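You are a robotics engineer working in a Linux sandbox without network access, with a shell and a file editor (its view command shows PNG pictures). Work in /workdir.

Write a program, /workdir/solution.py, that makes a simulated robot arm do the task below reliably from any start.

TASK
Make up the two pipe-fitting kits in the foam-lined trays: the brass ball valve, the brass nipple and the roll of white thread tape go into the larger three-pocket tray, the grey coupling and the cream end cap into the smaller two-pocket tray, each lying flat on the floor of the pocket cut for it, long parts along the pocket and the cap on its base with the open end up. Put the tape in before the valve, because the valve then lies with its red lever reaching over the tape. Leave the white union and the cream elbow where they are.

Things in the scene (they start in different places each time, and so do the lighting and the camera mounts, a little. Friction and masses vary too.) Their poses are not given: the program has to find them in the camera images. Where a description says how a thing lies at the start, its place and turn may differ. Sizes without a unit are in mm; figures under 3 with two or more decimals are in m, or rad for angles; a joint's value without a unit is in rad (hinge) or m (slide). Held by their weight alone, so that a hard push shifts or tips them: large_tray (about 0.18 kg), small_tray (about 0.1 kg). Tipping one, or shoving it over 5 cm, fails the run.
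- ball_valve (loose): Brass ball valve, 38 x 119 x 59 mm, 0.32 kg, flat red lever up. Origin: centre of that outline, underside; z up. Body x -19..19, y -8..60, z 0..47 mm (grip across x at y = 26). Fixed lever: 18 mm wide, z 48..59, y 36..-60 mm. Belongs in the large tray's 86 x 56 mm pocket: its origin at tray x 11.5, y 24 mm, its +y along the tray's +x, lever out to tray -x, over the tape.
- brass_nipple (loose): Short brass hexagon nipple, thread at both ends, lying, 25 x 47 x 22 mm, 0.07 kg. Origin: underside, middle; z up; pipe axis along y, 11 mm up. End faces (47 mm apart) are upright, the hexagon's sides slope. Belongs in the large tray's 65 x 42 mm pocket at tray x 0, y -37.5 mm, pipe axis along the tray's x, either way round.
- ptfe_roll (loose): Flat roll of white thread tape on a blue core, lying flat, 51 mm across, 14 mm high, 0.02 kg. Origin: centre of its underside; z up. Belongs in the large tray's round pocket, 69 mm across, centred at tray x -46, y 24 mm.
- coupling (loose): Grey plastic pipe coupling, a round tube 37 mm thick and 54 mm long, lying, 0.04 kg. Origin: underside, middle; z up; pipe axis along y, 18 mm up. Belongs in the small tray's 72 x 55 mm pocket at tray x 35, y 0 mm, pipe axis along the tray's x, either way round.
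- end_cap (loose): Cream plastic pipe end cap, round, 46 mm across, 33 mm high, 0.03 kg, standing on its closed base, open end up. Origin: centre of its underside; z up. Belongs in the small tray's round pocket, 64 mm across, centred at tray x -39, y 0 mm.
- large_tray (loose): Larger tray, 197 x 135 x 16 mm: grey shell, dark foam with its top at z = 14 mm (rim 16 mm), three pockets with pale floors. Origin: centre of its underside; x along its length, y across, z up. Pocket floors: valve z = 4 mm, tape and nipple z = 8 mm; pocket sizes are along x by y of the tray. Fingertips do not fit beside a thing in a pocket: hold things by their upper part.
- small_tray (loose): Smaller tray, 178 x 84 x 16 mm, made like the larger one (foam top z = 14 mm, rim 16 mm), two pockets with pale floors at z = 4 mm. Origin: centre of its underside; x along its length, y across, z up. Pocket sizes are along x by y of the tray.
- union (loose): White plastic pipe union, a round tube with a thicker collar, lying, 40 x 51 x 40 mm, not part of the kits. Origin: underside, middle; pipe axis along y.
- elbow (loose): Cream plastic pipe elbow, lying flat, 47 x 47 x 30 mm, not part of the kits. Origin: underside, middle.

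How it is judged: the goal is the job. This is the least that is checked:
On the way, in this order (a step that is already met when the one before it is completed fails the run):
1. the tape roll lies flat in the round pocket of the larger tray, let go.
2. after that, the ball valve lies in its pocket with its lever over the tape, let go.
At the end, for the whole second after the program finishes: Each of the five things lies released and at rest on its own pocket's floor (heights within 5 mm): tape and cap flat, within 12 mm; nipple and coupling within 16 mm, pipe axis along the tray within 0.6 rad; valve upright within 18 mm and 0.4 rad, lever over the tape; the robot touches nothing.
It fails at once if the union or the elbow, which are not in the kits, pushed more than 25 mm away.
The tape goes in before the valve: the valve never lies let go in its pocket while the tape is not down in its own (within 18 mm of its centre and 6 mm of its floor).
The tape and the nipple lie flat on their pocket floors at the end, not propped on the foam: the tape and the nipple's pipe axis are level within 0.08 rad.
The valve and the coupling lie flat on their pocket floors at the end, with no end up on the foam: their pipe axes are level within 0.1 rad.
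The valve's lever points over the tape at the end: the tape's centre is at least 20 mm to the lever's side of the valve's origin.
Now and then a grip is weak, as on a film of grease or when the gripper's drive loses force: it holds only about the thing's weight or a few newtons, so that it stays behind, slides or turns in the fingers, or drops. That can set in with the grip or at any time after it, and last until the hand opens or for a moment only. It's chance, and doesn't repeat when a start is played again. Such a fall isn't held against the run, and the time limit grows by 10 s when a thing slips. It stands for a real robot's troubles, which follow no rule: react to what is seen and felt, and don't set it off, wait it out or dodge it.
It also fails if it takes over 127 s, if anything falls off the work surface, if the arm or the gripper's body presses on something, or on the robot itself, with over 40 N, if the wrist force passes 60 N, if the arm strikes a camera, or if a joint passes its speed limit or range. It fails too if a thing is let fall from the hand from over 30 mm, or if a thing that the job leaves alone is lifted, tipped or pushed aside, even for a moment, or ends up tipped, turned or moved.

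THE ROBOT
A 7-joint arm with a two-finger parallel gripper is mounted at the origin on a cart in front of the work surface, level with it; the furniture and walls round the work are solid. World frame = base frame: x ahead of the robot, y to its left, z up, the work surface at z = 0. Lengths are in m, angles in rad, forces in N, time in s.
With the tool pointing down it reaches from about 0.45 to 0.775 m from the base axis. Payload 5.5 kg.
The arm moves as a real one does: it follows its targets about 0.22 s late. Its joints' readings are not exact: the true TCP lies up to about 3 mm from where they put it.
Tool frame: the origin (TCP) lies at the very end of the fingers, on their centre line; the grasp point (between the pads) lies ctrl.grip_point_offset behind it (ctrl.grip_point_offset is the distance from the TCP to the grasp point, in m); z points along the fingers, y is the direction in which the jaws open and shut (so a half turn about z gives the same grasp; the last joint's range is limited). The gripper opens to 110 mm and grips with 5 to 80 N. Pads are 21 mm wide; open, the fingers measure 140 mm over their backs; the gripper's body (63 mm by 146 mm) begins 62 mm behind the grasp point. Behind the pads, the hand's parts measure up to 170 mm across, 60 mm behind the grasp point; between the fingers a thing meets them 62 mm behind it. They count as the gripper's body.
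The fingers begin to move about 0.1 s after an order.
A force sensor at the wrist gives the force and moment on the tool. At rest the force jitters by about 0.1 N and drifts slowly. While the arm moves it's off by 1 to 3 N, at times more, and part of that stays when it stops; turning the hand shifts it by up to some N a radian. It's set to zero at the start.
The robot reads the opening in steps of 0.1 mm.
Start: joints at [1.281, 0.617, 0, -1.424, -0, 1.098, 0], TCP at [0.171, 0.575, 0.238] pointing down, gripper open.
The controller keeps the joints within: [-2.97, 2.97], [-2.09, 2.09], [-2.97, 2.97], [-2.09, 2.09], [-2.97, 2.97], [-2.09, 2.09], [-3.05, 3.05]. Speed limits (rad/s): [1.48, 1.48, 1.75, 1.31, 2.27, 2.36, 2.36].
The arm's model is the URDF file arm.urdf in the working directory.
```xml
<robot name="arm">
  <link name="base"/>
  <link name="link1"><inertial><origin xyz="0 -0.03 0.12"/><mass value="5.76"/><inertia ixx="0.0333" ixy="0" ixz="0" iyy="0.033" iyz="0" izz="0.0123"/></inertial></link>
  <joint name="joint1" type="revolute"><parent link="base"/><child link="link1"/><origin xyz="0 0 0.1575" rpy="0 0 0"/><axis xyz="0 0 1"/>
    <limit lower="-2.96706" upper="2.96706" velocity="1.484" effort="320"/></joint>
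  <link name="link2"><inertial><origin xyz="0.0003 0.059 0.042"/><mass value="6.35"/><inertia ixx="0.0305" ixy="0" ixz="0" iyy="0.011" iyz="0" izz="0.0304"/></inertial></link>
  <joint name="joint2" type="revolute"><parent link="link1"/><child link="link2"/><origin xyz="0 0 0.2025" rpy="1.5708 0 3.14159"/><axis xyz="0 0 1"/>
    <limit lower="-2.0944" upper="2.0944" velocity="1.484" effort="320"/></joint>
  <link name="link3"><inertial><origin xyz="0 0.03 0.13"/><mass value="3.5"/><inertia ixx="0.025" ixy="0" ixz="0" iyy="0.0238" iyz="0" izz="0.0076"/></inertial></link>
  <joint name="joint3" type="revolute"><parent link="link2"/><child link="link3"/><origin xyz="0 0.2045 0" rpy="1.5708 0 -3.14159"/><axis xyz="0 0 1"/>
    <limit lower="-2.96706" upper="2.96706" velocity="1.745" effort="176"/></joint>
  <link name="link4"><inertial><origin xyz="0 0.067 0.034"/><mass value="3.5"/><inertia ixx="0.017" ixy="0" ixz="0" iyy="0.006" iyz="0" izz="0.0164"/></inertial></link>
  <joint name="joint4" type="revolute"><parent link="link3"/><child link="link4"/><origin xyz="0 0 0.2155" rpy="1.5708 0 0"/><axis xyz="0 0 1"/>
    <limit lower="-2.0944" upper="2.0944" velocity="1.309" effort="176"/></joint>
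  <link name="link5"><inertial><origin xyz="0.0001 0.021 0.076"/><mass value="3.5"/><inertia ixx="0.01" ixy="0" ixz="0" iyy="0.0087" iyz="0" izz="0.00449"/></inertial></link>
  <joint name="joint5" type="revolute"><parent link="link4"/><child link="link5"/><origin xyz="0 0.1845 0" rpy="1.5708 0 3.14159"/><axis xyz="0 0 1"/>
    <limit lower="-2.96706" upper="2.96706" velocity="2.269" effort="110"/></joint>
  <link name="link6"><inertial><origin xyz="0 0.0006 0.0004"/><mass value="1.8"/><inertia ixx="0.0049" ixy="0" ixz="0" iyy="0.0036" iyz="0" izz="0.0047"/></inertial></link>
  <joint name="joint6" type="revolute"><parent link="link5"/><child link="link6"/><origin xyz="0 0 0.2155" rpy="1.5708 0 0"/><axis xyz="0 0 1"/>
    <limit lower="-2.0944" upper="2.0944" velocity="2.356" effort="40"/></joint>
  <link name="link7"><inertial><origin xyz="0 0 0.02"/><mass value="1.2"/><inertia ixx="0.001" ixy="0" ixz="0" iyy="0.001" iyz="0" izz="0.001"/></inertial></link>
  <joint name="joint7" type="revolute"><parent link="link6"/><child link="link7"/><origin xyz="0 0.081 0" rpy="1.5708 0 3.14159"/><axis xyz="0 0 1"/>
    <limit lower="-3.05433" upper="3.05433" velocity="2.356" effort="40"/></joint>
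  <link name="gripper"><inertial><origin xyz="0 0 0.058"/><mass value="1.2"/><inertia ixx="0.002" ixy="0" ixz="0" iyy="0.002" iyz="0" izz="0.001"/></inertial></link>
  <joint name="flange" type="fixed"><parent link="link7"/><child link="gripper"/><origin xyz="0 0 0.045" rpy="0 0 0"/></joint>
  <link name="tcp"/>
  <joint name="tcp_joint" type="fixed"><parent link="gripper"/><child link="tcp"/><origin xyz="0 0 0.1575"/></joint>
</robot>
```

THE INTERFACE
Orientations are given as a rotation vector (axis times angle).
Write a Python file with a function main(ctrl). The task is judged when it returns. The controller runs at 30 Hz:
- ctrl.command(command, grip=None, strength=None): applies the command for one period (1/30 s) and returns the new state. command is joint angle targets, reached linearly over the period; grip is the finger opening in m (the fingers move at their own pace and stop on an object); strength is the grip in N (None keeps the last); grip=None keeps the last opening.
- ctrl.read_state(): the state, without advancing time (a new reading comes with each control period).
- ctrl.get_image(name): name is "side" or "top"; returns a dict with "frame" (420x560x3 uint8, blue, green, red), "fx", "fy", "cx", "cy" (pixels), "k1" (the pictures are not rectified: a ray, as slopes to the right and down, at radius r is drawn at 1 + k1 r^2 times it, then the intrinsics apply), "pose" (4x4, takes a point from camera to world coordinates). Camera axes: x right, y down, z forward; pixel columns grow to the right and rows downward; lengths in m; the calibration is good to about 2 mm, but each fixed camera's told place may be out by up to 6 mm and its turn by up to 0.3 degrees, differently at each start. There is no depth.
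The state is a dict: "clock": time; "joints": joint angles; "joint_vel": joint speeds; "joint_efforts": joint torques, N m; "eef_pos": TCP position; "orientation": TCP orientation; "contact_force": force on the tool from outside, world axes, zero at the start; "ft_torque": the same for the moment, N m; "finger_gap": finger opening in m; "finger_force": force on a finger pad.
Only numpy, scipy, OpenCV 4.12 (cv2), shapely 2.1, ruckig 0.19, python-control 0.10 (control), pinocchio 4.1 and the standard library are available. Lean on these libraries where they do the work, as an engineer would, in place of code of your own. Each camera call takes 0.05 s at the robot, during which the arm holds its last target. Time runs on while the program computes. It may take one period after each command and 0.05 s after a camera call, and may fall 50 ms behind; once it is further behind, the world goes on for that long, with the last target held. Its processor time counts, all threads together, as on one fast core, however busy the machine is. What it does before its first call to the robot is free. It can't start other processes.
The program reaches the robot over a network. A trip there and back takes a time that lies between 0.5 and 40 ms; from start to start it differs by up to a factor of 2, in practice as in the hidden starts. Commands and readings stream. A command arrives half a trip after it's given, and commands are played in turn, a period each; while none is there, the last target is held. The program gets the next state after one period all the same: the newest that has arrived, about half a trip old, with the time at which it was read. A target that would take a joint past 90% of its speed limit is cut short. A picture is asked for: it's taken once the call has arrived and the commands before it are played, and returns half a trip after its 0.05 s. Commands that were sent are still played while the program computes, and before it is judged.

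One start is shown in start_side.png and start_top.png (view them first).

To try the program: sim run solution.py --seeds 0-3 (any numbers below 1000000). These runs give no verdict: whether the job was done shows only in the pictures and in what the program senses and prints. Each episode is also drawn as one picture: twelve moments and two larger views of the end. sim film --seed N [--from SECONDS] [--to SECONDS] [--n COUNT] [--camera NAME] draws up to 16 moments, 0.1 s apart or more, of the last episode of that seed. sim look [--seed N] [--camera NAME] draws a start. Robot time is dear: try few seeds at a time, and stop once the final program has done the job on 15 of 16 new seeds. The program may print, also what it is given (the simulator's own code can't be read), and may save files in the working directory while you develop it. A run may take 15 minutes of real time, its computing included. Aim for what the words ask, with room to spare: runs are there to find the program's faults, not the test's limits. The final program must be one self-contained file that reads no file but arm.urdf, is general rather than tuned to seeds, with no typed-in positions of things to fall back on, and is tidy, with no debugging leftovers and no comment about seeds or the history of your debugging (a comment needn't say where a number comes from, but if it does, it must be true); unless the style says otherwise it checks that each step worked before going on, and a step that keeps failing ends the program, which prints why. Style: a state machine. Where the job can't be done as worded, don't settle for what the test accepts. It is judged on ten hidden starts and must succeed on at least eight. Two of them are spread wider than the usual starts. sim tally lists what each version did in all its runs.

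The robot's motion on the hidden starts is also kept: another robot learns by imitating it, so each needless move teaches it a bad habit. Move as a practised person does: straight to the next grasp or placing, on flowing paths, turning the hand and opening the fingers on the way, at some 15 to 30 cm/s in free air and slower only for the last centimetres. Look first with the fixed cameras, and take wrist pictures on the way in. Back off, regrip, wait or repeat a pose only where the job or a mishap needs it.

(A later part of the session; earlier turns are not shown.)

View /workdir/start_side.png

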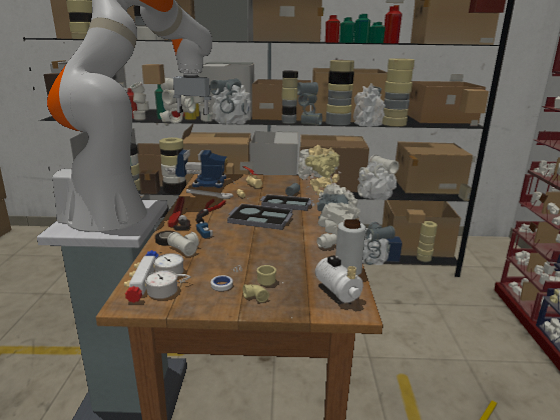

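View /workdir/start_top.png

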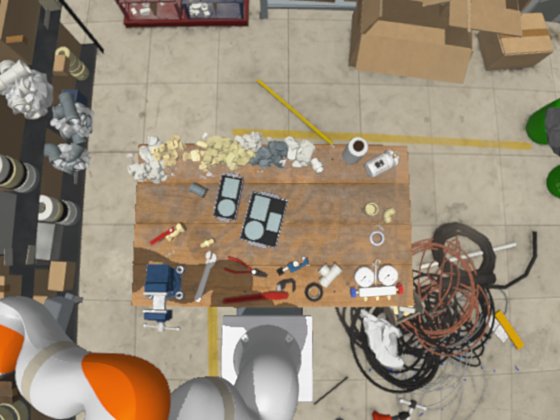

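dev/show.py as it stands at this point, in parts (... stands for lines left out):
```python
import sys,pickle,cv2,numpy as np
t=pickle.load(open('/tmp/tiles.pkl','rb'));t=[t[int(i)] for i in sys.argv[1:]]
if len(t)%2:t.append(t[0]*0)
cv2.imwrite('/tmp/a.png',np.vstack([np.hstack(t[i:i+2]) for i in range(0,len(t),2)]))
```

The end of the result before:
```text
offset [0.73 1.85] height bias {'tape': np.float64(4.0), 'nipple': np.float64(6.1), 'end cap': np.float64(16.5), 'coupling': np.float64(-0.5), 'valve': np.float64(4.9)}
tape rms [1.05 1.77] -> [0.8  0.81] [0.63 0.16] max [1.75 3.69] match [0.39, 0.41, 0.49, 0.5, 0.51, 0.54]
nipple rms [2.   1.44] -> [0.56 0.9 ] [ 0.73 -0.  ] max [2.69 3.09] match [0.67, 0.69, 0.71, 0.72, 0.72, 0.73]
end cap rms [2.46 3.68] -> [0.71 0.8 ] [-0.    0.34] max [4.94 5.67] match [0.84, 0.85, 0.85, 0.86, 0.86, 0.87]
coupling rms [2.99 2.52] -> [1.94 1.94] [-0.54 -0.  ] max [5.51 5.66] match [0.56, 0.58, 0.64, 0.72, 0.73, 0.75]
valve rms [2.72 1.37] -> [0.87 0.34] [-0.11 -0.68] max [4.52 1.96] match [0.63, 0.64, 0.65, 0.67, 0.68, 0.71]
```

```bash
cd /workdir; python3 - <<'E'
s=open('solution.py').read()
s=s.replace("(0.181, 0.778), (-0.528, 0.488)","(0.1805, 0.7755), (-0.528, 0.485)")
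s=s.replace('CAP = Model("end cap", [("yellow", drum(46, (0, 33)))]','CAP = Model("end cap", [("yellow", drum(49, (22, 33)))]')
s=s.replace("37 * MM, 12.5 * MM","37 * MM, 11.5 * MM")
open('solution.py','w').write(s)
E
python3 dev/reg.py
cat > dev/prof.py <<'E'
import sys,pickle,time;sys.path.insert(0,'.')
from solution import *
S=pickle.load(open('set.pkl','rb'))
for m in [*POCKETS,*TRAY_SIZE,ELBOW]: templates(m)
class Cc:
    def read_state(s): return dict(joints=np.array([1.281,.617,0,-1.424,0,1.098,0]))
def f():
  for s in range(10):
    sc=Scene(S[s]);arm=Arm(Cc())
    for p in POCKETS:
        t=plan_transfer(sc,p,arm.pose)
        P=hop(arm.pose,t.pick,safe_height(sc.obstacles(),.07),.01,.05,1);q=arm.joints
        for x in P:q=arm.solve(x,q)
        sc.refit(sc.view(S[s],sc.arm_cover(arm.skeleton(q))),p)
import cProfile;cProfile.run('f()',sort='cumtime')
E
python3 dev/prof.py | grep solution.py | head -24
```

```text
offset [-0.45  0.47] height bias {'tape': np.float64(2.0), 'nipple': np.float64(1.9), 'end cap': np.float64(5.0), 'coupling': np.float64(-4.5), 'valve': np.float64(0.1)}
tape rms [0.83 0.93] -> [0.85 0.7 ] [0.53 0.12] max [1.2  1.83] match [0.39, 0.41, 0.49, 0.5, 0.51, 0.54]
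nipple rms [0.86 0.73] -> [0.68 0.66] [0.76 0.08] max [1.98 1.24] match [0.67, 0.68, 0.71, 0.71, 0.72, 0.72]
end cap rms [1.   1.49] -> [0.89 0.83] [-0.15  0.55] max [1.9  2.36] match [0.81, 0.84, 0.86, 0.86, 0.86, 0.86]
coupling rms [2.59 1.94] -> [1.83 1.91] [-0.43  0.04] max [6.1  4.14] match [0.57, 0.58, 0.65, 0.72, 0.73, 0.75]
valve rms [1.1  0.39] -> [0.85 0.34] [-0.13 -0.61] max [2.65 0.8 ] match [0.63, 0.64, 0.65, 0.67, 0.68, 0.71]
       10    0.024    0.002    4.682    0.468 solution.py:395(__init__)
       81    0.020    0.000    3.292    0.041 solution.py:416(best)
       81    0.368    0.005    3.273    0.040 solution.py:372(search)
       10    0.002    0.000    2.809    0.281 solution.py:423(identify)
     2731    0.152    0.000    2.657    0.001 solution.py:267(draw)
      217    0.071    0.000    1.941    0.009 solution.py:335(fit)
     2401    0.031    0.000    1.638    0.001 solution.py:351(drawn)
       50    0.074    0.001    1.479    0.030 solution.py:776(plan_transfer)
       50    0.227    0.005    1.445    0.029 solution.py:474(view)
      330    0.024    0.000    1.333    0.004 solution.py:317(cover)
       50    0.102    0.002    1.239    0.025 solution.py:491(refit)
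       60    0.001    0.000    0.840    0.014 solution.py:311(__init__)
     2718    0.157    0.000    0.840    0.000 solution.py:757(crowding)
       60    0.218    0.004    0.836    0.014 solution.py:242(colour_maps)
    10902    0.520    0.000    0.722    0.000 solution.py:171(project)
     5653    0.333    0.000    0.675    0.000 solution.py:610(solve)
      182    0.004    0.000    0.572    0.003 solution.py:224(plan_view)
      243    0.001    0.000    0.510    0.002 solution.py:377(<genexpr>)
     1558    0.007    0.000    0.502    0.000 solution.py:783(seat_crowding)
     9829    0.059    0.000    0.486    0.000 solution.py:269(hull)
     6696    0.148    0.000    0.464    0.000 solution.py:731(at_poses)
     1618    0.242    0.000    0.363    0.000 solution.py:44(ramp)
      877    0.008    0.000    0.295    0.000 solution.py:216(grow)
       10    0.016    0.002    0.259    0.026 solution.py:176(true_on_bench)
```

```bash
cd /workdir; cat > dev/drop.py <<'E'

import random
_J=[None];_done=set();_left=[0];_cmd=_Ctrl.command;_init=Job.__init__
def init(s,c): _init(s,c);_J[0]=s;random.seed(int(s.arm.state['joint_vel'][0]*1e7))
Job.__init__=init
_at={}
def command(s,q,grip=None,strength=None):
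    j=_J[0]
    if _left[0]:
        _left[0]-=1;grip=j.transfer.width+.03 if _left[0] else 0.
    elif j and j.arm.held_gap and j.transfer.part not in _done:
        p=j.transfer;e=j.arm.state['eef_pos'];d=np.linalg.norm(e[:2]-p.pick[:2])/np.linalg.norm(p.place[:2]-p.pick[:2])
        if d>_at.setdefault(p.part,random.uniform(.25,.85)) and e[2]-p.pick[2]<.0285:
            _done.add(p.part);_left[0]=7;print('   DROP',p.part.name,e)
    return _cmd(s,q,grip=grip,strength=strength)
_Ctrl.command=command
E
sed 's/needed.max() + 12 \* MM/needed.max() + 1.5 * MM/' solution.py | cat - dev/trace.py dev/drop.py > dev/run2.py; sim run dev/run2.py --seeds 11-14 | grep -v -e peaks -e printed -e "check.*True"
```

```text
seed 11: ran (43.85 s, 1.93 s of it while the program computed)
      4.8 nipple m0.83 [0.534 0.216 0.009 1.082] [0.56  0.028 0.019 1.332] open 71 gap 46.9 cost 1.0
       DROP nipple [0.55  0.102 0.036]
       move Stop.SLIPPED 6.475 [0.56  0.025 0.034 1.335] goal [0.56  0.028 0.019 1.332] gap 0.00627
      6.5 s: the nipple slipped in the jaws
       found ('nipple', array([0.55 , 0.027, 0.008]), np.float64(1.26), 0.81)
     10.2 nipple m0.81 [0.55  0.027 0.018 1.257] [0.56  0.028 0.02  1.332] open 71 gap 47.3 cost 1.9
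     14.2 tape m0.71 [ 0.571 -0.323  0.007 -0.524] [ 0.53   0.099  0.018 -0.524] open 75 gap 48.8 cost 1.7
       DROP tape [0.53  0.096 0.035]
       move Stop.SLIPPED 17.1417 [ 0.53   0.099  0.017 -0.524] goal [ 0.53   0.099  0.018 -0.524] gap 0.04829
     20.6 end cap m0.89 [ 0.388 -0.367  0.015  0.   ] [ 0.499 -0.164  0.021  0.   ] open 70 gap 45.2 cost 1.1
       DROP end cap [ 0.435 -0.282  0.042]
       move Stop.SLIPPED 22.2333 [ 0.493 -0.172  0.043  0.   ] goal [ 0.499 -0.164  0.021  0.   ] gap 0.00594
     22.2 s: the end cap slipped in the jaws
       found ('end cap', array([ 0.474, -0.218,  0.   ]), np.float64(0.0), 0.88)
     25.7 end cap m0.88 [ 0.474 -0.218  0.018  0.   ] [ 0.499 -0.164  0.024  0.   ] open 70 gap 45.1 cost 2.5
     31.0 valve m0.74 [0.516 0.321 0.013 0.749] [0.611 0.079 0.019 2.902] open 62 gap 36.9 cost 4.2
       DROP valve [0.611 0.079 0.039]
       move Stop.SLIPPED 34.0917 [0.611 0.079 0.017 2.902] goal [0.611 0.079 0.019 2.902] gap 0.03685
     38.3 coupling m0.68 [ 0.693 -0.16   0.011 -0.099] [ 0.571 -0.177  0.018 -0.187] open 53 gap 36.6 cost 32.1
       DROP coupling [ 0.572 -0.177  0.039]
       move Stop.SLIPPED 40.8833 [ 0.571 -0.177  0.017 -0.187] goal [ 0.571 -0.177  0.018 -0.187] gap 0.03641
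     42.5 s: both kits are made up
    log 68187
seed 12: stopped at 47.82 s: the arm or the gripper's body pressed on something with over 40 N (gripper body/arm wrist3 on bench_vice_c3) (47.82 s, 2.3 s of it while the program computed)
      4.6 nipple m0.82 [0.496 0.35  0.009 2.673] [ 0.528 -0.165  0.019  1.412] open 71 gap 46.9 cost 2.3
       DROP nipple [ 0.528 -0.16   0.037]
       move Stop.SLIPPED 7.7667 [ 0.528 -0.165  0.018  1.412] goal [ 0.528 -0.165  0.019  1.412] gap 0.04675
      9.9 tape m0.69 [ 0.592 -0.267  0.007  1.309] [ 0.492 -0.097  0.018  1.309] open 75 gap 49.2 cost 0.9
       DROP tape [ 0.494 -0.099  0.036]
       move Stop.SLIPPED 12.0333 [ 0.492 -0.097  0.018  1.309] goal [ 0.492 -0.097  0.018  1.309] gap 0.048510000000000005
     14.8 end cap m0.87 [ 0.575 -0.395  0.015  0.524] [0.434 0.031 0.021 0.524] open 70 gap 45.1 cost 1.2
       DROP end cap [0.435 0.027 0.041]
       move Stop.SLIPPED 17.7583 [0.434 0.031 0.02  0.524] goal [0.434 0.031 0.021 0.524] gap 0.0451
     20.6 valve m0.75 [0.506 0.249 0.013 0.734] [ 0.575 -0.11   0.019 -0.159] open 62 gap 36.9 cost 1.6
       DROP valve [ 0.574 -0.107  0.041]
       move Stop.SLIPPED 23.2917 [ 0.575 -0.11   0.017 -0.159] goal [ 0.575 -0.11   0.019 -0.159] gap 0.03641
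       move Stop.TOUCHED 27.3583 [0.376 0.415 0.024 1.409] goal [0.375 0.414 0.011 1.409] gap 0.053020000000000005
     27.4 s: the coupling could not be reached: the hand met something
       move Stop.TOUCHED 27.6917 [0.376 0.416 0.024 1.409] goal [0.228 0.49  0.13  1.409] gap 0.053020000000000005
       found ('coupling', array([0.337, 0.4  , 0.   ]), np.float64(2.89), 0.0)
       found ('coupling', array([0.375, 0.414, 0.   ]), np.float64(2.98), 0.79)
       move Stop.TOUCHED 32.4833 [0.376 0.415 0.024 1.412] goal [0.375 0.414 0.011 1.412] gap 0.053020000000000005
     32.5 s: the coupling could not be reached: the hand met something
       move Stop.TOUCHED 32.8167 [0.376 0.416 0.024 1.412] goal [0.228 0.49  0.13  1.412] gap 0.053020000000000005
       found ('coupling', array([0.329, 0.403, 0.   ]), np.float64(0.52), 0.0)
       found ('coupling', array([0.375, 0.414, 0.   ]), np.float64(2.98), 0.79)
       move Stop.TOUCHED 37.6 [0.376 0.415 0.024 1.409] goal [0.375 0.414 0.011 1.409] gap 0.053020000000000005
     37.6 s: the coupling could not be reached: the hand met something
       move Stop.TOUCHED 37.9333 [0.376 0.416 0.024 1.409] goal [0.228 0.49  0.13  1.409] gap 0.053020000000000005
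       found ('coupling', array([0.304, 0.437, 0.   ]), np.float64(0.52), 0.0)
       found ('coupling', array([0.375, 0.414, 0.   ]), np.float64(2.98), 0.79)
       move Stop.TOUCHED 42.7833 [0.376 0.415 0.024 1.409] goal [0.375 0.414 0.011 1.409] gap 0.053020000000000005
     42.8 s: the coupling could not be reached: the hand met something
       move Stop.TOUCHED 43.1167 [0.376 0.416 0.024 1.409] goal [0.228 0.49  0.13  1.409] gap 0.053020000000000005
       found ('coupling', array([0.329, 0.392, 0.   ]), np.float64(1.39), 0.0)
       found ('coupling', array([0.375, 0.414, 0.   ]), np.float64(2.98), 0.79)
    log 71859
seed 13: stopped at 39.63 s: the force at the wrist passed 60 N (39.63 s, 1.77 s of it while the program computed)
      4.2 nipple m0.80 [0.395 0.373 0.009 0.087] [ 0.556 -0.108  0.019  1.447] open 71 gap 46.9 cost 2.4
       DROP nipple [ 0.526 -0.016  0.036]
       move Stop.SLIPPED 6.9917 [ 0.557 -0.11   0.035  1.454] goal [ 0.556 -0.108  0.019  1.447] gap 0.00363
      7.0 s: the nipple slipped in the jaws
       found ('nipple', array([ 0.545, -0.07 ,  0.008]), np.float64(1.12), 0.78)
     10.7 tape m0.70 [ 0.544 -0.203  0.007  2.356] [ 0.518 -0.041  0.018  2.356] open 75 gap 49.4 cost 9.5
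       DROP tape [ 0.518 -0.041  0.036]
       move Stop.SLIPPED 12.9333 [ 0.518 -0.041  0.018  2.356] goal [ 0.518 -0.041  0.018  2.356] gap 0.04917
     15.7 end cap m0.88 [ 0.662 -0.22   0.015  1.571] [0.56  0.195 0.021 1.571] open 70 gap 45.1 cost 2.4
       DROP end cap [0.561 0.192 0.042]
       move Stop.SLIPPED 18.925 [0.56  0.195 0.02  1.571] goal [0.56  0.195 0.021 1.571] gap 0.04499
     23.2 valve m0.77 [ 0.553 -0.472  0.013 -1.671] [ 0.601 -0.051  0.019 -0.124] open 62 gap 36.9 cost 3.6
       DROP valve [ 0.601 -0.052  0.04 ]
       move Stop.SLIPPED 26.2917 [ 0.601 -0.051  0.017 -0.124] goal [ 0.601 -0.051  0.019 -0.124] gap 0.03707
     30.3 coupling m0.69 [0.539 0.447 0.011 1.304] [ 0.632  0.177  0.018 -0.249] open 61 gap 36.2 cost 19.9
       DROP coupling [0.632 0.177 0.04 ]
       move Stop.SLIPPED 33.2917 [ 0.632  0.177  0.017 -0.249] goal [ 0.632  0.177  0.018 -0.249] gap 0.03619
       move Stop.TOUCHED 36.1917 [ 0.545 -0.07   0.021  1.119] goal [ 0.545 -0.07   0.018  1.119] gap 0.06314
     36.2 s: the nipple could not be reached: the hand met something
       found ('nipple', array([ 0.543, -0.066,  0.008]), np.float64(2.11), 0.8)
    log 91028
seed 14: stopped at 29.32 s: the program stopped with an error, or used up its computing time (29.32 s, 0.89 s of it while the program computed)
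    Traceback (most recent call last):
      File "/workdir/dev/run2.py", line 1023, in main
        try: _main(_Ctrl(ctrl))
             ~~~~~^^^^^^^^^^^^^
      File "/workdir/dev/run2.py", line 992, in main
        job.run()
        ~~~~~~~^^
      File "/workdir/dev/run2.py", line 845, in run
        state = getattr(self, state.name.lower())()
      File "/workdir/dev/run2.py", line 901, in choose
        plans.append(plan_transfer(self.scene, part, hand))
                     ~~~~~~~~~~~~~^^^^^^^^^^^^^^^^^^^^^^^^
      File "/workdir/dev/run2.py", line 807, in plan_transfer
        return min(plans, key=lambda plan: plan.cost)
    ValueError: min() iterable argument is empty
      3.6 tape m0.70 [0.418 0.341 0.007 0.   ] [0.494 0.029 0.018 0.   ] open 75 gap 49.6 cost 1.4
       move Stop.SLIPPED 4.35 [0.421 0.325 0.06  0.   ] goal [0.494 0.029 0.018 0.   ] gap 0.00044
      4.3 s: the tape slipped in the jaws
       found ('tape', array([0.417, 0.299, 0.   ]), np.float64(0.0), 0.62)
      8.7 tape m0.62 [0.417 0.299 0.007 0.   ] [0.494 0.029 0.018 0.   ] open 95 gap 49.0 cost 0.9
       DROP tape [0.493 0.035 0.035]
       move Stop.SLIPPED 11.1417 [0.494 0.029 0.018 0.   ] goal [0.494 0.029 0.018 0.   ] gap 0.04818
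     13.8 nipple m0.81 [ 0.597 -0.204  0.007  1.231] [ 0.551 -0.023  0.018  0.18 ] open 49 gap 23.8 cost 5.1
       DROP nipple [ 0.551 -0.024  0.034]
       move Stop.SLIPPED 16.1333 [ 0.551 -0.023  0.018  0.18 ] goal [ 0.551 -0.023  0.018  0.18 ] gap 0.02244
     19.0 end cap m0.88 [ 0.613 -0.334  0.015 -0.524] [ 0.486  0.165  0.021 -0.524] open 70 gap 45.1 cost 1.5
       DROP end cap [0.487 0.161 0.041]
       move Stop.SLIPPED 22.1667 [ 0.486  0.165  0.02  -0.524] goal [ 0.486  0.165  0.021 -0.524] gap 0.0451
     25.9 coupling m0.86 [ 0.476 -0.342  0.011 -0.186] [0.559 0.173 0.018 0.104] open 61 gap 36.2 cost 1.1
       DROP coupling [0.559 0.169 0.038]
       move Stop.SLIPPED 29.125 [0.559 0.173 0.017 0.104] goal [0.559 0.173 0.018 0.104] gap 0.0363
    log 67015
seed 11 drawn, picture: /workdir/pics/film_29_11.png
seed 12 drawn, picture: /workdir/pics/film_29_12.png
seed 13 drawn, picture: /workdir/pics/film_29_13.png
seed 14 drawn, picture: /workdir/pics/film_29_14.png
4 run
```

```bash
cd /workdir; python3 - <<'E'
s=open('solution.py').read()
def rep(a,b,n=1):
    global s
    assert s.count(a)>=1,a
    s=s.replace(a,b)
def between(a,b,new):
    global s
    i=s.index(a);j=s.index(b,i);s=s[:i]+new+s[j:]
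rep("from dataclasses import dataclass, field, replace","from collections import deque\nfrom dataclasses import dataclass, replace")
rep("from itertools import product\n","from itertools import product\nfrom typing import NamedTuple\n")
between("LOOSE_HEIGHT, BULKY_HEIGHT","    @staticmethod\n    def best",'''class Obstacle(NamedTuple):
    outline: shapely.Geometry
    top: float
    weight: float = 30      # the cost of brushing it


class Scene:
    """What is known of the bench, and the looks that keep it up to date."""

    def __init__(self, shot):
        self.camera = Camera(shot)
        if not self.camera.true_on_bench(shot["frame"]):
            print("The bench's outline is unclear: places may be a few mm off.")
        self.first_hue = hues(shot["frame"])
        self.balance = white_balance(self.camera, self.first_hue)
        self.first_hue -= self.balance
        view = View(self.camera, self.first_hue)
        yellow = view.maps["yellow"].copy()
        self.things, self.foam = {}, 0
        for tray in TRAY_SIZE:
            self.things[tray] = self.best(view, tray, count=1)
            cover = view.cover(self.things[tray], 2)
            self.foam += view.maps["dark"] * cover
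            view.erase(cover)
            view.maps["wood"][cover] = 1
        view.discount_heaps()
        bare = view.maps["wood"] > 0.3
        self.identify(view, [VALVE, TAPE, COUPLING, CAP, NIPPLE, ELBOW])
        self.vacated = np.any([view.cover(self.things[part], 2) for part in POCKETS], axis=0)
        self.clutter = self.patches(~bare & ~self.vacated, yellow)

''')
between("    def patches(","    def seat(",'''    def patches(self, pixels, yellow):
        """Everything else on the bench.  One camera shows no heights, so they go by size and colour."""
        plan = cv2.morphologyEx(plan_view(self.camera, np.uint8(pixels), 0.02), cv2.MORPH_OPEN, disc(3))
        yellow = plan_view(self.camera, yellow, 0.02)
        patches = []
        for contour in cv2.findContours(plan, cv2.RETR_EXTERNAL, cv2.CHAIN_APPROX_SIMPLE)[0]:
            if cv2.contourArea(contour) < 20:
                continue
            outline = shapely.Polygon(PLAN[contour[:, 0, 1], contour[:, 0, 0]])
            outline = outline.buffer(CELL / 2, quad_segs=1).simplify(2 * MM)
            inside = cv2.drawContours(np.zeros_like(plan), [contour], 0, 1, cv2.FILLED)
            if (yellow * inside).sum() * CELL ** 2 > 35e-4:
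                patches.append(Obstacle(outline, 0.045, weight=2))      # a heap of spares; it gives way
            elif outline.buffer(-26 * MM).is_empty:
                patches.append(Obstacle(outline, 0.045))                # a fitting or a hand tool
            else:
                patches.append(Obstacle(outline, 0.135))                # a vice, a can or the like
        return patches

    def obstacles(self, but=None):
        known = [Obstacle(thing.outline, thing.top) for model, thing in self.things.items() if model is not but]
        return known + self.clutter

    def support(self, thing):
        """The height at which a thing lies: on the bench, on the foam, in a pocket or half in it."""
        outline = thing.outline
        for tray in (self.things[model] for model in TRAY_SIZE):
            for mouth, floor in tray.model.holes:
                pocket = shapely.multipoints(tray.to_world(mouth)[:, :2]).convex_hull
                if pocket.contains(outline.centroid):
                    sunk = pocket.contains(outline.buffer(-3 * MM))
                    return floor[0, 2] if sunk else (floor[0, 2] + FOAM_TOP) / 2
            if tray.outline.contains(outline.centroid):
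                return FOAM_TOP
        return 0.0

''')
between("        if any(self.things[tray].outline.contains","\n\n# ------",'''        return search.fit(replace(thing, position=np.r_[thing.position[:2], self.support(thing)]))

    def follow_trays(self, view, arm_cover):
        """Take note if a mishap has shifted a tray."""
        for tray in TRAY_SIZE:
            known = self.things[tray]
            if self.in_sight(known, arm_cover):
                fit = self.refit(view, tray)
                if fit.match > 0.55 and fit.outline.hausdorff_distance(known.outline) > 2.5 * MM:
                    self.things[tray] = fit
''')
rep('''    @property
    def outline(self):
        if self.model in TRAY_SIZE:
            points = block((-500, 500), (-500, 500), [0]) * [*TRAY_SIZE[self.model], 0]
        else:
            points = self.model.points
        return shapely.multipoints(self.to_world(points)[:, :2]).convex_hull
''','''    @cached_property
    def outline(self):
        return shapely.multipoints(self.to_world(self.model.bulk)[:, :2]).convex_hull
''')
rep("return RIM_TOP if self.model in TRAY_SIZE else self.to_world(self.model.points)[:, 2].max()","return self.position[2] + self.model.bulk[:, 2].max()")
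between("@dataclass(frozen=True, eq=False)\nclass Model","    @cached_property",'''@dataclass(frozen=True, eq=False)
class Model:
    name: str
    bulk: np.ndarray            # corner points of the space it takes up
    solids: list                # (colour, corner points) of the convex pieces that the camera makes out
    holes: list = ()            # (mouth, floor) of openings that show another colour
    period: float = 2 * np.pi   # the smallest turn that leaves it the same; 0 if round
    grips: list = ()
    strength: float = 14        # N; so low that the part slides before the wrist is overloaded

''')
between("TAPE = Model(","POCKETS = {",'''TAPE = Model("tape", drum(51, (0, 14)), [("tape", drum(51, (0, 14)))], [(drum(33, [14]), drum(33, [0]))],
             period=0, grips=[Grip(yaw, 51 * MM, 7.5 * MM) for yaw in ANY_WAY])
CAP = Model("end cap", drum(46, (0, 33)), [("yellow", drum(49, (25, 33)))],
            period=0, grips=[Grip(yaw, 46 * MM, 15 * MM) for yaw in ANY_WAY])
COUPLING = Model("coupling", pipe(37, (-27, 27), 18.5), [("grey", pipe(34, (-27, 27), 17))],
                 period=np.pi, grips=[Grip(ACROSS, 37 * MM, 11.5 * MM), Grip(0, 54 * MM, 13 * MM, cost=1.5)])
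NIPPLE = Model("nipple", block((-12.5, 12.5), (-23.5, 23.5), (0, 22)),
               [("yellow", pipe(18, (-23.5, 23.5), 11)), ("yellow", pipe(23, (-5, 5), 11))],
               period=np.pi, grips=[Grip(0, 47 * MM, 8.5 * MM), Grip(ACROSS, 25 * MM, 7 * MM, cost=3)])
VALVE = Model("valve", np.vstack([block((-19, 19), (-8, 60), (0, 47)), block((-14, 9), (-60, 36), (48, 59))]),
              [("brass", pipe(29, (-8, 60), 16)), ("brass", pipe(34, (49, 60), 16)),
               ("brass", pipe(34, (-8, 3), 16)), ("brass", drum(18, (30, 47), (-4, 26))),
               ("red", block((-11.5, 3), (8, 36), (48, 51))),
               ("red", np.vstack([block((-11.5, 3), [8], (48, 51)), block((-12.5, 2), [-8], (56, 59))])),
               ("red", block((-12.7, 1.7), (-60, -8), (56, 59)))],
              grips=[Grip(ACROSS, 38 * MM, 12.5 * MM, along=26 * MM)], strength=22)
ELBOW_LEG = pipe(28, (-8, 23.5), 15) - [8.5 * MM, 0, 0]
ELBOW = Model("elbow", np.vstack([ELBOW_LEG, ELBOW_LEG[:, [1, 0, 2]], drum(30, (0, 30), (-7, -7))]),
              [("yellow", ELBOW_LEG), ("yellow", ELBOW_LEG[:, [1, 0, 2]]), ("yellow", drum(26, (8, 22), (-7, -7)))])
LARGE_TRAY = Model("large tray", block((-98.5, 98.5), (-67.5, 67.5), (0, 16)),
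                   [("dark", block((-88, 88), (-65, 65), [14]))],
                   [(drum(69, [14], (-46, 24)), drum(69, [8], (-46, 24))),
                    (block((-5.5, 80.5), (-4, 52), [14]), block((-5.5, 80.5), (-4, 52), [4])),
                    (block((-32.5, 32.5), (-58.5, -16.5), [14]), block((-32.5, 32.5), (-58.5, -16.5), [8]))])
SMALL_TRAY = Model("small tray", block((-89, 89), (-42, 42), (0, 16)),
                   [("dark", block((-78.5, 78.5), (-39.5, 39.5), [14]))],
                   [(drum(64, [14], (-39, 0)), drum(64, [4], (-39, 0))),
                    (block((-1, 71), (-27.5, 27.5), [14]), block((-1, 71), (-27.5, 27.5), [4]))])
TRAYS = (LARGE_TRAY, SMALL_TRAY)
''')
s=s.replace("TRAY_SIZE","TRAYS")
# arm
rep("WRIST_RANGE = 2.95","WRIST_RANGE = 3.0")
rep('''        self.adopt(self.state["joints"])

    def adopt''','''        self.held_force = 0.0
        self.forces = deque([self.state["contact_force"]], maxlen=30)
        self.adopt(self.state["joints"])

    def adopt''')
between("    def slipping(","    def move(",'''    def grip_is_weak(self):
        return self.state["finger_force"] < 0.7 * self.held_force

    def slipping(self, lifting_off):
        """Whether the held part has moved in the jaws, or the grip gives out as it is lifted."""
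        if self.held_gap is None:
            return False
        return abs(self.gap - self.held_gap) > 4 * MM or (lifting_off and self.grip_is_weak())

    def push(self):
        """The force on the hand, less its recent level."""
        return np.mean(list(self.forces)[-2:], axis=0) - np.median(self.forces, axis=0)

    def command(self, joints, **fingers):
        self.state = self.ctrl.command(joints, **fingers)
        self.forces.append(self.state["contact_force"])

    def hold(self, periods=1, **fingers):
        for _ in range(periods):
            self.command(self.joints, **fingers)

''')
between("    def move(","    def brake(",'''    def schedule(self, goal, safe_height, creep, creep_speed):
        """Hand poses and joint targets per period, slowed down if a joint would run too fast."""
        pace = 1.0
        while True:
            poses = hop(self.pose, goal, safe_height, creep, creep_speed, pace)
            path = [self.joints]
            for pose in poses:
                path.append(self.solve(pose, path[-1]))
            path = np.array(path[1:] + path[-1:])
            targets = path + LEAD * np.gradient(path, DT, axis=0)
            load = (np.abs(np.diff(targets, axis=0)) / DT / self.model.velocityLimit).max()
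            if load < 0.85 or pace < 0.3:
                break
            pace *= 0.8 / load
        if (np.abs(path) > self.model.upperPositionLimit - 0.01).any():
            raise Failure(f"the way to {goal.round(3)} is beyond the joints' range")
        return poses, targets

    def move(self, goal, safe_height=lambda poses: 0, opening=None, creep=0.0, creep_speed=0.0):
        """Go to a pose, setting the opening on the way.  Stops early on a touch or a slip."""
        poses, targets = self.schedule(goal, safe_height, creep, creep_speed)
        clear = (poses[:, 2] > poses[:, 2].max() - 12 * MM).argmax()
        for tick in range(len(targets) + 15):
            index = min(tick, len(targets) - 1)
            self.command(targets[index], grip=opening if tick >= clear else None)
            hand, push = self.state["eef_pos"], self.push()
            if self.slipping(lifting_off=np.linalg.norm(hand - poses[0, :3]) < 5 * MM):
                self.brake(targets, index)
                return Stop.SLIPPED
            landing = tick > clear and np.linalg.norm(hand - goal[:3]) < creep
            if tick > 3 and (np.linalg.norm(push) > 14 or (landing and push[2] > 4.5)):
                self.adopt(self.state["joints"])
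                self.adopt(self.solve(self.pose + [0, 0, 1.5 * MM, 0], self.joints))
                self.hold(5)
                return Stop.TOUCHED
            if index == len(targets) - 1 and np.linalg.norm(hand - goal[:3]) < 1.5 * MM:
                break
        self.adopt(targets[-1])
        return Stop.ARRIVED

''')
rep("for rate in np.linspace(1, 0, 9)[1:]:","for rate in np.linspace(1, 0, 8)[1:]:")
rep('''        poses[:, 0], poses[:, 1] = radius * np.cos(bearing), radius * np.sin(bearing)
''','''        poses[:, 0], poses[:, 1] = radius * np.cos(bearing), radius * np.sin(bearing)
    poses[:, 3] = within_wrist_range(poses, poses[:, 3])
''')
rep('''def course(''','''def within_wrist_range(position, yaw):
    bearing = np.arctan2(position[..., 1], position[..., 0])
    return np.clip(yaw, bearing - WRIST_RANGE, bearing + WRIST_RANGE)


def course(''')
i=s.index("# ---------------------------------------------------------------- planning")
s=s[:i]+'''# ---------------------------------------------------------------- planning

HAND_ABOVE_TIPS = 72 * MM
TIPS_OVER_TRAY = RIM_TOP + 2.5 * MM     # the fingertips go no lower than this over a tray
RELEASE_HEIGHT = 2 * MM                 # of a part over its pocket's floor
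RELEASE_GAP = 8 * MM                    # by which the jaws open to let go
TIGHT = 15                              # crowding from which the hand may well touch something


@dataclass(frozen=True)
class Transfer:
    """How one part is to be moved."""
    part: Model
    width: float
    opening: float
    pick: np.ndarray
    place: np.ndarray
    pick_crowding: float
    place_crowding: float
    cost: float


def rectangle(width, length):
    return np.array([[-1, -1], [1, -1], [1, 1], [-1, 1]]) * [width / 2, length / 2]


def at_poses(corners, poses):
    """An outline given in the hand's frame, as polygons at these hand poses."""
    poses = np.atleast_2d(poses)
    points = (corners @ [1, 1j]) * np.exp(1j * poses[:, 3:]) + (poses[:, :2] @ [1, 1j])[:, None]
    return shapely.polygons(np.stack([points.real, points.imag], axis=-1))


def finger_span(opening):
    return rectangle(FINGER_WIDTH, opening + 2 * FINGER_THICKNESS)


def hand_body(opening):
    return rectangle(63 * MM, max(146 * MM, opening + 60 * MM))


def safe_height(obstacles, opening, load=None, below=0.0):
    """A function that gives the lowest safe fingertip height at each of some hand poses.

    `load` is the outline of a held part, which reaches `below` the fingertips.
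    """
    outlines, tops, _ = (np.array(column)[:, None] for column in zip(*obstacles))
    bodies = [(finger_span(opening), 0), (hand_body(opening), -HAND_ABOVE_TIPS)]
    if load is not None:
        bodies.append((load, below))

    def heights(poses):
        needs = [np.where(shapely.dwithin(outlines, at_poses(corners, poses), 12 * MM), tops, RIM_TOP) + depth
                 for corners, depth in bodies]
        return np.max(needs, axis=(0, 1)) + 10 * MM
    return heights


def crowding(obstacles, pose, opening):
    """A cost that grows as the fingers or the hand's body come near something."""
    outlines, tops, weights = (np.array(column) for column in zip(*obstacles))
    cost = 0
    for corners, height, margin in ((finger_span(opening), 0, 3 * MM), (hand_body(opening), HAND_ABOVE_TIPS, 4 * MM)):
        shape = at_poses(corners, pose)[0]
        near = (tops > pose[2] + height - 2 * MM) & shapely.dwithin(outlines, shape, 6 * margin)
        risk = np.exp(-shapely.distance(outlines[near], shape) / margin)
        risk += 10 * shapely.area(shapely.intersection(outlines[near], shape)) / shape.area
        cost += risk @ weights[near]
    return cost


def wrist_yaws(position, yaw, period, slack=0.0):
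    """The turns that equal `yaw` up to `period` and that the wrist can reach, give or take `slack`."""
    yaws = yaw + period * np.arange(-24, 25)
    return yaws[np.abs(within_wrist_range(position, yaws) - yaws) <= slack]


def plan_pick(scene, thing, grip, obstacles):
    """Cost, crowding, opening and hand pose of the best way to come down on a part with this grip."""
    trays = [scene.things[tray].outline for tray in TRAYS]
    unsure = (2.2 + 7 * ramp(thing.match, 0.6, 0.4)) * MM
    options = []
    for margin in np.array([4, 7, 12, 22]) * MM:
        opening = grip.width + 2 * margin
        pose = np.r_[thing.to_world([0, grip.along, grip.height]), thing.yaw + grip.yaw]
        raised = 0
        if shapely.dwithin(trays, at_poses(finger_span(opening), pose)[0], 2.5 * MM).any():
            raised = max(TIPS_OVER_TRAY - pose[2], 0)
        pose[2] += raised
        crowd = crowding(obstacles, pose, opening) + 100 * (grip.height + raised > grip.limit)
        cost = grip.cost + crowd + 30 * np.exp(-margin / unsure) + 40 * margin + 500 * raised
        options.append((cost, crowd, opening, pose))
    return min(options, key=lambda option: option[0])


def plan_transfer(scene, part, hand):
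    """The least crowded and least roundabout way to move a part from where it lies to its pocket."""
    thing, seat = scene.things[part], scene.seat(part)
    obstacles = scene.obstacles(but=part)
    place_crowding = cache(lambda pose, width: crowding(obstacles, np.array(pose), width + RELEASE_GAP))
    plans = []
    for grip in part.grips:
        cost, pick_crowd, opening, pick = plan_pick(scene, thing, grip, obstacles)
        place = seat.to_world([0, grip.along, pick[2] - thing.position[2] + RELEASE_HEIGHT])
        place[2] = max(place[2], TIPS_OVER_TRAY)
        turn = seat.yaw - thing.yaw if part.period else 0
        for pick_yaw in wrist_yaws(pick, pick[3], np.pi):
            for yaw in wrist_yaws(place, pick_yaw + turn, part.period or np.pi / 6, slack=0.15):
                place_yaw = within_wrist_range(place, yaw)
                place_crowd = place_crowding((*place, round(place_yaw % np.pi, 2)), grip.width)
                detour = 0.5 * abs(pick_yaw - hand[3]) + 0.7 * abs(place_yaw - pick_yaw) + 40 * abs(place_yaw - yaw)
                plans.append(Transfer(part, grip.width, opening, np.r_[pick[:3], pick_yaw], np.r_[place, place_yaw],
                                      pick_crowd, place_crowd, cost + place_crowd + detour))
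    return min(plans, key=lambda plan: plan.cost)


# ---------------------------------------------------------------- the job

class State(Enum):
    SURVEY = auto()
    CHOOSE = auto()
    REACH = auto()
    GRASP = auto()
    CARRY = auto()
    RELEASE = auto()
    REGRIP = auto()
    SET_DOWN = auto()
    INSPECT = auto()
    DONE = auto()


class Status(Enum):
    WAITING = auto()    # its place is known, and it is not in its pocket
    PUT_DOWN = auto()   # let go in its pocket, but not yet seen there
    SEATED = auto()
    ASTRAY = auto()     # has to be looked for


class Job:
    MAX_TRIES = 6       # to grip any one part
    MAX_LOOKS = 3       # in a row for a part that is astray
    PARKED = 1.25       # the bearing at which the arm hides none of the work

    def __init__(self, ctrl):
        self.ctrl, self.arm = ctrl, Arm(ctrl)
        self.scene = self.transfer = None
        self.status = dict.fromkeys(POCKETS, Status.WAITING)
        self.tries = dict.fromkeys(POCKETS, 0)
        self.looks = 0
        self.stray_radius = 0.0     # how far from its last known place a stray part is expected

    def run(self):
        state = State.SURVEY
        while state is not State.DONE:
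            state = getattr(self, state.name.lower())()

    # Each state does its step, checks it and returns the next state.

    def survey(self):
        self.scene = Scene(self.ctrl.get_image("top"))
        return State.CHOOSE

    def choose(self):
        """Plan for the most urgent part that there is room to grip."""
        ready = [part for part in self.parts(Status.WAITING) if part is not VALVE or self.status[TAPE] is Status.SEATED]
        if self.parts(Status.ASTRAY) or not ready:
            return State.INSPECT
        plans = []
        for part in sorted(ready, key=self.rank):
            plans.append(plan_transfer(self.scene, part, self.arm.pose))
            if plans[-1].pick_crowding + plans[-1].place_crowding < TIGHT:
                self.transfer = plans[-1]
                return State.REACH
        self.transfer = min(plans, key=lambda plan: plan.cost)
        return State.REACH

    def reach(self):
        plan = self.transfer
        self.count_try()
        clearance = safe_height(self.scene.obstacles(), max(plan.opening, self.arm.gap))
        approach = self.approach(plan.pick_crowding, creep=10 * MM, creep_speed=0.06)
        if self.arm.move(plan.pick, clearance, plan.opening, **approach) is Stop.TOUCHED:
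            self.mishap("could not be reached: the hand met something")
            self.scene.clutter.append(Obstacle(at_poses(finger_span(plan.opening), plan.pick)[0].boundary, 0.03, 3))
            return State.INSPECT
        return State.GRASP

    def grasp(self):
        """Shut the jaws, and meanwhile look at the pockets filled so far."""
        plan, arm = self.transfer, self.arm
        arm.hold(grip=0.0, strength=plan.part.strength)
        self.check_pockets(self.parts(Status.PUT_DOWN))
        arm.wait_for_grip()
        if abs(arm.gap - plan.width) > 7 * MM:
            self.mishap(f"is not in the jaws as expected (opening {arm.gap / MM:.0f} mm)")
            if arm.gap < 2 * MM:
                self.scene.rule_out(plan.part)
            arm.let_go(plan.opening)
            return State.INSPECT
        arm.held_gap, arm.held_force = arm.gap, plan.part.strength
        return State.CARRY

    def carry(self):
        plan, arm = self.transfer, self.arm
        thing = self.scene.things[plan.part]
        load = (np.array(thing.outline.exterior.coords) - plan.pick[:2]) @ spin(plan.pick[3])[:2, :2]
        clearance = safe_height(self.scene.obstacles(but=plan.part), plan.width, load, plan.pick[2] - thing.position[2])
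        stop = arm.move(plan.place, clearance, **self.approach(plan.place_crowding, creep=12 * MM, creep_speed=0.04))
        if np.linalg.norm(arm.pose[:3] - plan.pick[:3]) < 10 * MM and stop is Stop.SLIPPED and not arm.slipping(False):
            return State.REGRIP
        if np.linalg.norm(arm.pose[:3] - plan.place[:3]) < 14 * MM:
            return State.RELEASE
        self.mishap("slipped in the jaws" if stop is Stop.SLIPPED else "met something on the way")
        return State.SET_DOWN

    def release(self):
        part = self.transfer.part
        self.arm.let_go(self.transfer.width + RELEASE_GAP)
        self.scene.things[part] = self.scene.seat(part)
        self.status[part] = Status.PUT_DOWN
        return State.CHOOSE

    def regrip(self):
        """The grip gave out with the part still between the jaws, where it was picked."""
        plan = self.transfer
        self.report(f"the grip on the {plan.part.name} is weak: gripping again")
        self.count_try()
        self.arm.let_go(min(plan.opening, plan.width + RELEASE_GAP))
        self.arm.move(plan.pick, creep=20 * MM, creep_speed=0.05)
        return State.GRASP

    def set_down(self):
        """Lower whatever the jaws still hold until it touches, and let go of it."""
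        plan, arm = self.transfer, self.arm
        arm.held_gap = None
        arm.wait_for_grip()
        if arm.gap > 2 * MM:
            arm.held_gap, arm.held_force = arm.gap, 0
            arm.move(np.r_[arm.pose[:2], min(TIPS_OVER_TRAY, arm.pose[2]), arm.pose[3]], creep=0.2, creep_speed=0.03)
            arm.let_go(max(arm.gap, plan.width) + RELEASE_GAP)
        if np.linalg.norm(arm.pose[:2] - plan.pick[:2]) > 0.05:
            self.stray_radius = 0.08
            self.scene.things[plan.part] = replace(self.scene.things[plan.part], position=np.r_[arm.pose[:2], 0.02])
        return State.INSPECT

    def inspect(self):
        """Move the arm out of the camera's way, check the pockets and look for stray parts."""
        scene, arm = self.scene, self.arm
        arm.move(self.lookout(), safe_height(scene.obstacles(), arm.gap))
        if not self.parts(Status.ASTRAY):
            self.check_pockets(self.parts(Status.PUT_DOWN))
        if self.parts(Status.ASTRAY):
            self.look_for_strays()
        if unknown := self.parts(Status.ASTRAY, Status.PUT_DOWN):
            self.looks += 1
            if self.looks >= self.MAX_LOOKS:
                raise Failure(f"the {unknown[0].name} cannot be found")
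            return State.INSPECT
        self.looks = 0
        return State.CHOOSE if self.parts(Status.WAITING) else State.DONE

    # Helpers of the states.

    def parts(self, *statuses):
        return [part for part, status in self.status.items() if status in statuses]

    def report(self, text):
        print(f"{self.arm.state['clock']:5.1f} s: {text}")

    def mishap(self, text):
        self.report(f"the {self.transfer.part.name} {text}")
        self.status[self.transfer.part], self.stray_radius = Status.ASTRAY, 0.04

    def count_try(self):
        part = self.transfer.part
        self.tries[part] += 1
        if self.tries[part] > self.MAX_TRIES:
            raise Failure(f"the {part.name} is not in its pocket after {self.MAX_TRIES} tries")

    def rank(self, part):
        """Lowest first: what has fallen on a tray, then near parts; the valve last.

        The coupling goes before the cap, which would leave its end no room for a finger.
        """
        position = self.scene.things[part].position
        return (np.linalg.norm(position[:2] - self.arm.pose[:2]) - 5 * (position[2] > 0) - 2 * (self.tries[part] > 0)
                - 0.2 * (part is TAPE) + (part is CAP and self.status[COUPLING] is Status.WAITING) + 2 * (part is VALVE))

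    @staticmethod
    def approach(crowd, **usual):
        """How to come down: where a touch is likely, so slowly that it stays gentle."""
        return usual if crowd < 1.7 * TIGHT else {"creep": 40 * MM, "creep_speed": 0.008}

    def arm_cover(self, joints):
        return self.scene.arm_cover(self.arm.skeleton(joints))

    def check_pockets(self, parts, view=None):
        """Judge those of these parts that the arm does not hide."""
        cover = self.arm_cover(self.arm.state["joints"])
        for part in parts:
            if self.scene.in_sight(self.scene.things[part], cover):
                view = view or self.scene.view(self.ctrl.get_image("top"), cover)
                self.status[part] = Status.SEATED if self.scene.confirm(view, part) else Status.ASTRAY
                if self.status[part] is Status.ASTRAY:
                    self.report(f"the {part.name} is not seen lying in its pocket")

    def look_for_strays(self):
        """After a mishap: see where the stray parts are, and whether anything else has moved."""
        scene, cover = self.scene, self.arm_cover(self.arm.state["joints"])
        view = scene.view(self.ctrl.get_image("top"), cover)
        scene.follow_trays(view, cover)
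        for part in self.parts(Status.ASTRAY):
            self.locate(part, view)
        for part in self.parts(Status.PUT_DOWN, Status.SEATED):
            self.check_pockets([part], view)
            if self.status[part] is Status.ASTRAY:
                self.locate(part, view)
        for part in self.parts(Status.WAITING):
            scene.follow(view, part, cover)

    def locate(self, part, view):
        thing = self.scene.find_again(view, part)
        if thing is not None and thing.match > (0.3 if self.looks else 0.5):
            self.scene.things[part] = thing
            self.status[part] = Status.SEATED if self.scene.seated(part) else Status.WAITING

    def lookout(self):
        """The nearest hand pose from which the arm hides nothing that is to be seen."""
        arm, things = self.arm, self.scene.things
        bearing = np.arctan2(arm.pose[1], arm.pose[0])

        def aside(bearing, height):
            position = np.array([0.54 * np.cos(bearing), 0.54 * np.sin(bearing), height])
            return np.r_[position, within_wrist_range(position, arm.pose[3])]

        if self.looks:
            return aside(np.copysign(self.PARKED, bearing) * (1 if self.looks == 1 else -1), 0.2)
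        spots = [things[part].to_world(part.bulk) for part in self.parts(Status.PUT_DOWN, Status.ASTRAY)]
        spots += [things[part].position + drum(2 * self.stray_radius / MM, [0]) for part in self.parts(Status.ASTRAY)]
        for swing in sorted(np.arange(-2.4, 2.41, 0.1), key=abs):
            if abs(bearing + swing) < self.PARKED:
                pose = aside(bearing + swing, 0.13)
                cover = grow(self.arm_cover(arm.solve(pose, arm.joints)), 2)
                if not self.scene.hides(cover, np.vstack(spots)):
                    return pose
        return aside(np.copysign(self.PARKED, bearing), 0.2)


def main(ctrl):
    for model in [*POCKETS, *TRAYS, ELBOW]:
        templates(model)
    job = Job(ctrl)
    try:
        job.run()
        job.report("both kits are made up")
    except Failure as failure:
        job.report(f"stopped: {failure}")
'''
rep('''            self.scene.clutter.append(Obstacle(at_poses(finger_span(plan.opening), plan.pick)[0].boundary, 0.03, 3))
''','''            self.scene.blocked.append(plan.pick)
''')
rep('''        cost = grip.cost + crowd +''','''        crowd += 30 * sum(np.linalg.norm(pose[:2] - other[:2]) < 10 * MM and abs(wrap(pose[3] - other[3], np.pi)) < 0.4
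                          for other in scene.blocked)
        cost = grip.cost + crowd +''')
rep('''        self.clutter = self.patches(~bare & ~self.vacated, yellow)
''','''        self.clutter = self.patches(~bare & ~self.vacated, yellow)
        self.blocked = []       # hand poses on the way to which the hand met something
        self.empty = []         # supposed parts on which the jaws shut empty
''')
between("    def in_sight(","    def view(",'''    def hides(self, arm_cover, points):
        columns, rows = self.camera.project(points).astype(int).T
        return arm_cover[rows, columns].any()

    def in_sight(self, thing, arm_cover):
        return not self.hides(arm_cover, thing.to_world(thing.model.bulk))

''')
rep('''    def follow_trays(self, view, arm_cover):
        """Take note if a mishap has shifted a tray."""
        for tray in TRAYS:
            known = self.things[tray]
            if self.in_sight(known, arm_cover):
                fit = self.refit(view, tray)
                if fit.match > 0.55 and fit.outline.hausdorff_distance(known.outline) > 2.5 * MM:
                    self.things[tray] = fit
''','''    def follow(self, view, model, arm_cover):
        """Take note if a mishap has shifted a thing a little."""
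        known = self.things[model]
        if self.in_sight(known, arm_cover):
            fit = self.refit(view, model)
            if fit.match > 0.55 and fit.outline.hausdorff_distance(known.outline) > 2.5 * MM:
                self.things[model] = fit

    def rule_out(self, part):
        """The jaws found nothing there: the next search also takes in the heaps, but not that place."""
        self.empty.append(self.things[part])
        self.vacated |= self.heaps
''')
rep('''        scene.follow_trays(view, cover)
''','''        for tray in TRAYS:
            scene.follow(view, tray, cover)
''')
rep('''        bare = view.maps["wood"] > 0.3
''','''        self.heaps, bare = view.hidden > 0, view.maps["wood"] > 0.3
''')
rep('''    along: float = 0    # place''','''    limit: float        # the greatest such height at which the grip still holds
    along: float = 0    # place''')
rep("51 * MM, 7.5 * MM)","51 * MM, 7.5 * MM, 11 * MM)");rep("46 * MM, 15 * MM)","46 * MM, 15 * MM, 26 * MM)")
rep("grips=[Grip(ACROSS, 37 * MM, 11.5 * MM), Grip(0, 54 * MM, 13 * MM, cost=1.5)])","\n                 grips=[Grip(ACROSS, 37 * MM, 11.5 * MM, 15 * MM), Grip(0, 54 * MM, 13 * MM, 26 * MM, cost=1.5)])")
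rep("grips=[Grip(0, 47 * MM, 8.5 * MM), Grip(ACROSS, 25 * MM, 7 * MM, cost=3)])","\n               grips=[Grip(0, 47 * MM, 8.5 * MM, 16 * MM), Grip(ACROSS, 25 * MM, 7 * MM, 11 * MM, cost=3)])")
s=s.replace("period=np.pi, \n","period=np.pi,\n")
rep("12.5 * MM, along=26","12.5 * MM, 19 * MM, along=26")
open('solution.py','w').write(s)
E
cat > dev/plans.py <<'E'
import sys,pickle,time;sys.path.insert(0,'.')
from solution import *
np.set_printoptions(precision=3,suppress=True,linewidth=200)
S=pickle.load(open('set.pkl','rb'));tiles={}
class Cc:
    def read_state(s): return dict(joints=np.array([1.281,.617,0,-1.424,0,1.098,0]),contact_force=np.zeros(3),finger_gap=.11)
for s,d in S.items():
    j=Job(Cc());j.scene=sc=Scene(d);img=cv2.resize(d['frame'],None,fx=3,fy=3,interpolation=cv2.INTER_CUBIC)
    def poly(g,z,c):
        for p in shapely.get_parts(g):
            P=np.array(p.exterior.coords);cv2.polylines(img,[(sc.camera.project(np.c_[P,P[:,0]*0+z])*3+1).astype('i4')],1,c)
    for o in sc.clutter: poly(o.outline,.02,(0,255,0) if o.weight<5 else (0,0,255) if o.top>.1 else (255,0,0))
    msg=[]
    for k in range(5):
        assert j.choose() is State.REACH;p=j.transfer;a=j.arm
        P,T=a.schedule(p.pick,safe_height(sc.obstacles(),p.opening),.01,.06);a.adopt(T[-1]);P,T=a.schedule(p.place,safe_height(sc.obstacles(p.part),p.opening),.01,.06);a.adopt(T[-1])
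        poly(at_poses(finger_span(p.opening),p.pick)[0],.015,(255,255,0))
        if max(p.pick_crowding,p.place_crowding)>TIGHT or p.pick[2]>.018:
            msg.append((p.part.name,p.pick,int(p.pick_crowding),int(p.place_crowding)));poly(at_poses(hand_body(p.opening),p.pick)[0],.02,(255,0,255))
        sc.things[p.part]=sc.seat(p.part);j.status[p.part]=Status.SEATED
    if msg: print(s,msg)
    cv2.putText(img,str(s),(380,440),0,1,(0,0,255),2);tiles[s]=img[410:900,360:1300]
pickle.dump(tiles,open('/tmp/tiles.pkl','wb'))
E
python3 dev/plans.py
```

```text
12 [('coupling', array([ 0.377,  0.415,  0.013, -0.148]), 21, 5)]
15 [('valve', array([ 0.406,  0.359,  0.013, -1.346]), 30, 0)]
16 [('valve', array([ 0.455, -0.28 ,  0.018, -0.795]), 0, 0)]
21 [('valve', array([ 0.579, -0.359,  0.013,  1.883]), 30, 0)]
23 [('nipple', array([ 0.389,  0.367,  0.009, -0.856]), 34, 0)]
29 [('valve', array([ 0.378, -0.379,  0.013, -1.551]), 51, 0)]
33 [('end cap', array([ 0.354,  0.287,  0.015, -0.524]), 15, 0)]
36 [('coupling', array([ 0.633, -0.313,  0.013, -0.991]), 35, 5)]
37 [('coupling', array([ 0.638, -0.317,  0.011,  0.231]), 52, 0)]
Traceback (most recent call last):
  File "/workdir/dev/plans.py", line 16, in <module>
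    P,T=a.schedule(p.pick,safe_height(sc.obstacles(),p.opening),.01,.06);a.adopt(T[-1]);P,T=a.schedule(p.place,safe_height(sc.obstacles(p.part),p.opening),.01,.06);a.adopt(T[-1])
                                                                                            ~~~~~~~~~~^^^^^^^^^^^^^^^^^^^^^^^^^^^^^^^^^^^^^^^^^^^^^^^^^^^^^^^^^^^^^
  File "/workdir/solution.py", line 729, in schedule
    raise Failure(f"the way to {goal.round(3)} is beyond the joints' range")
solution.Failure: the way to [ 0.404 -0.016  0.021 -2.618] is beyond the joints' range
```

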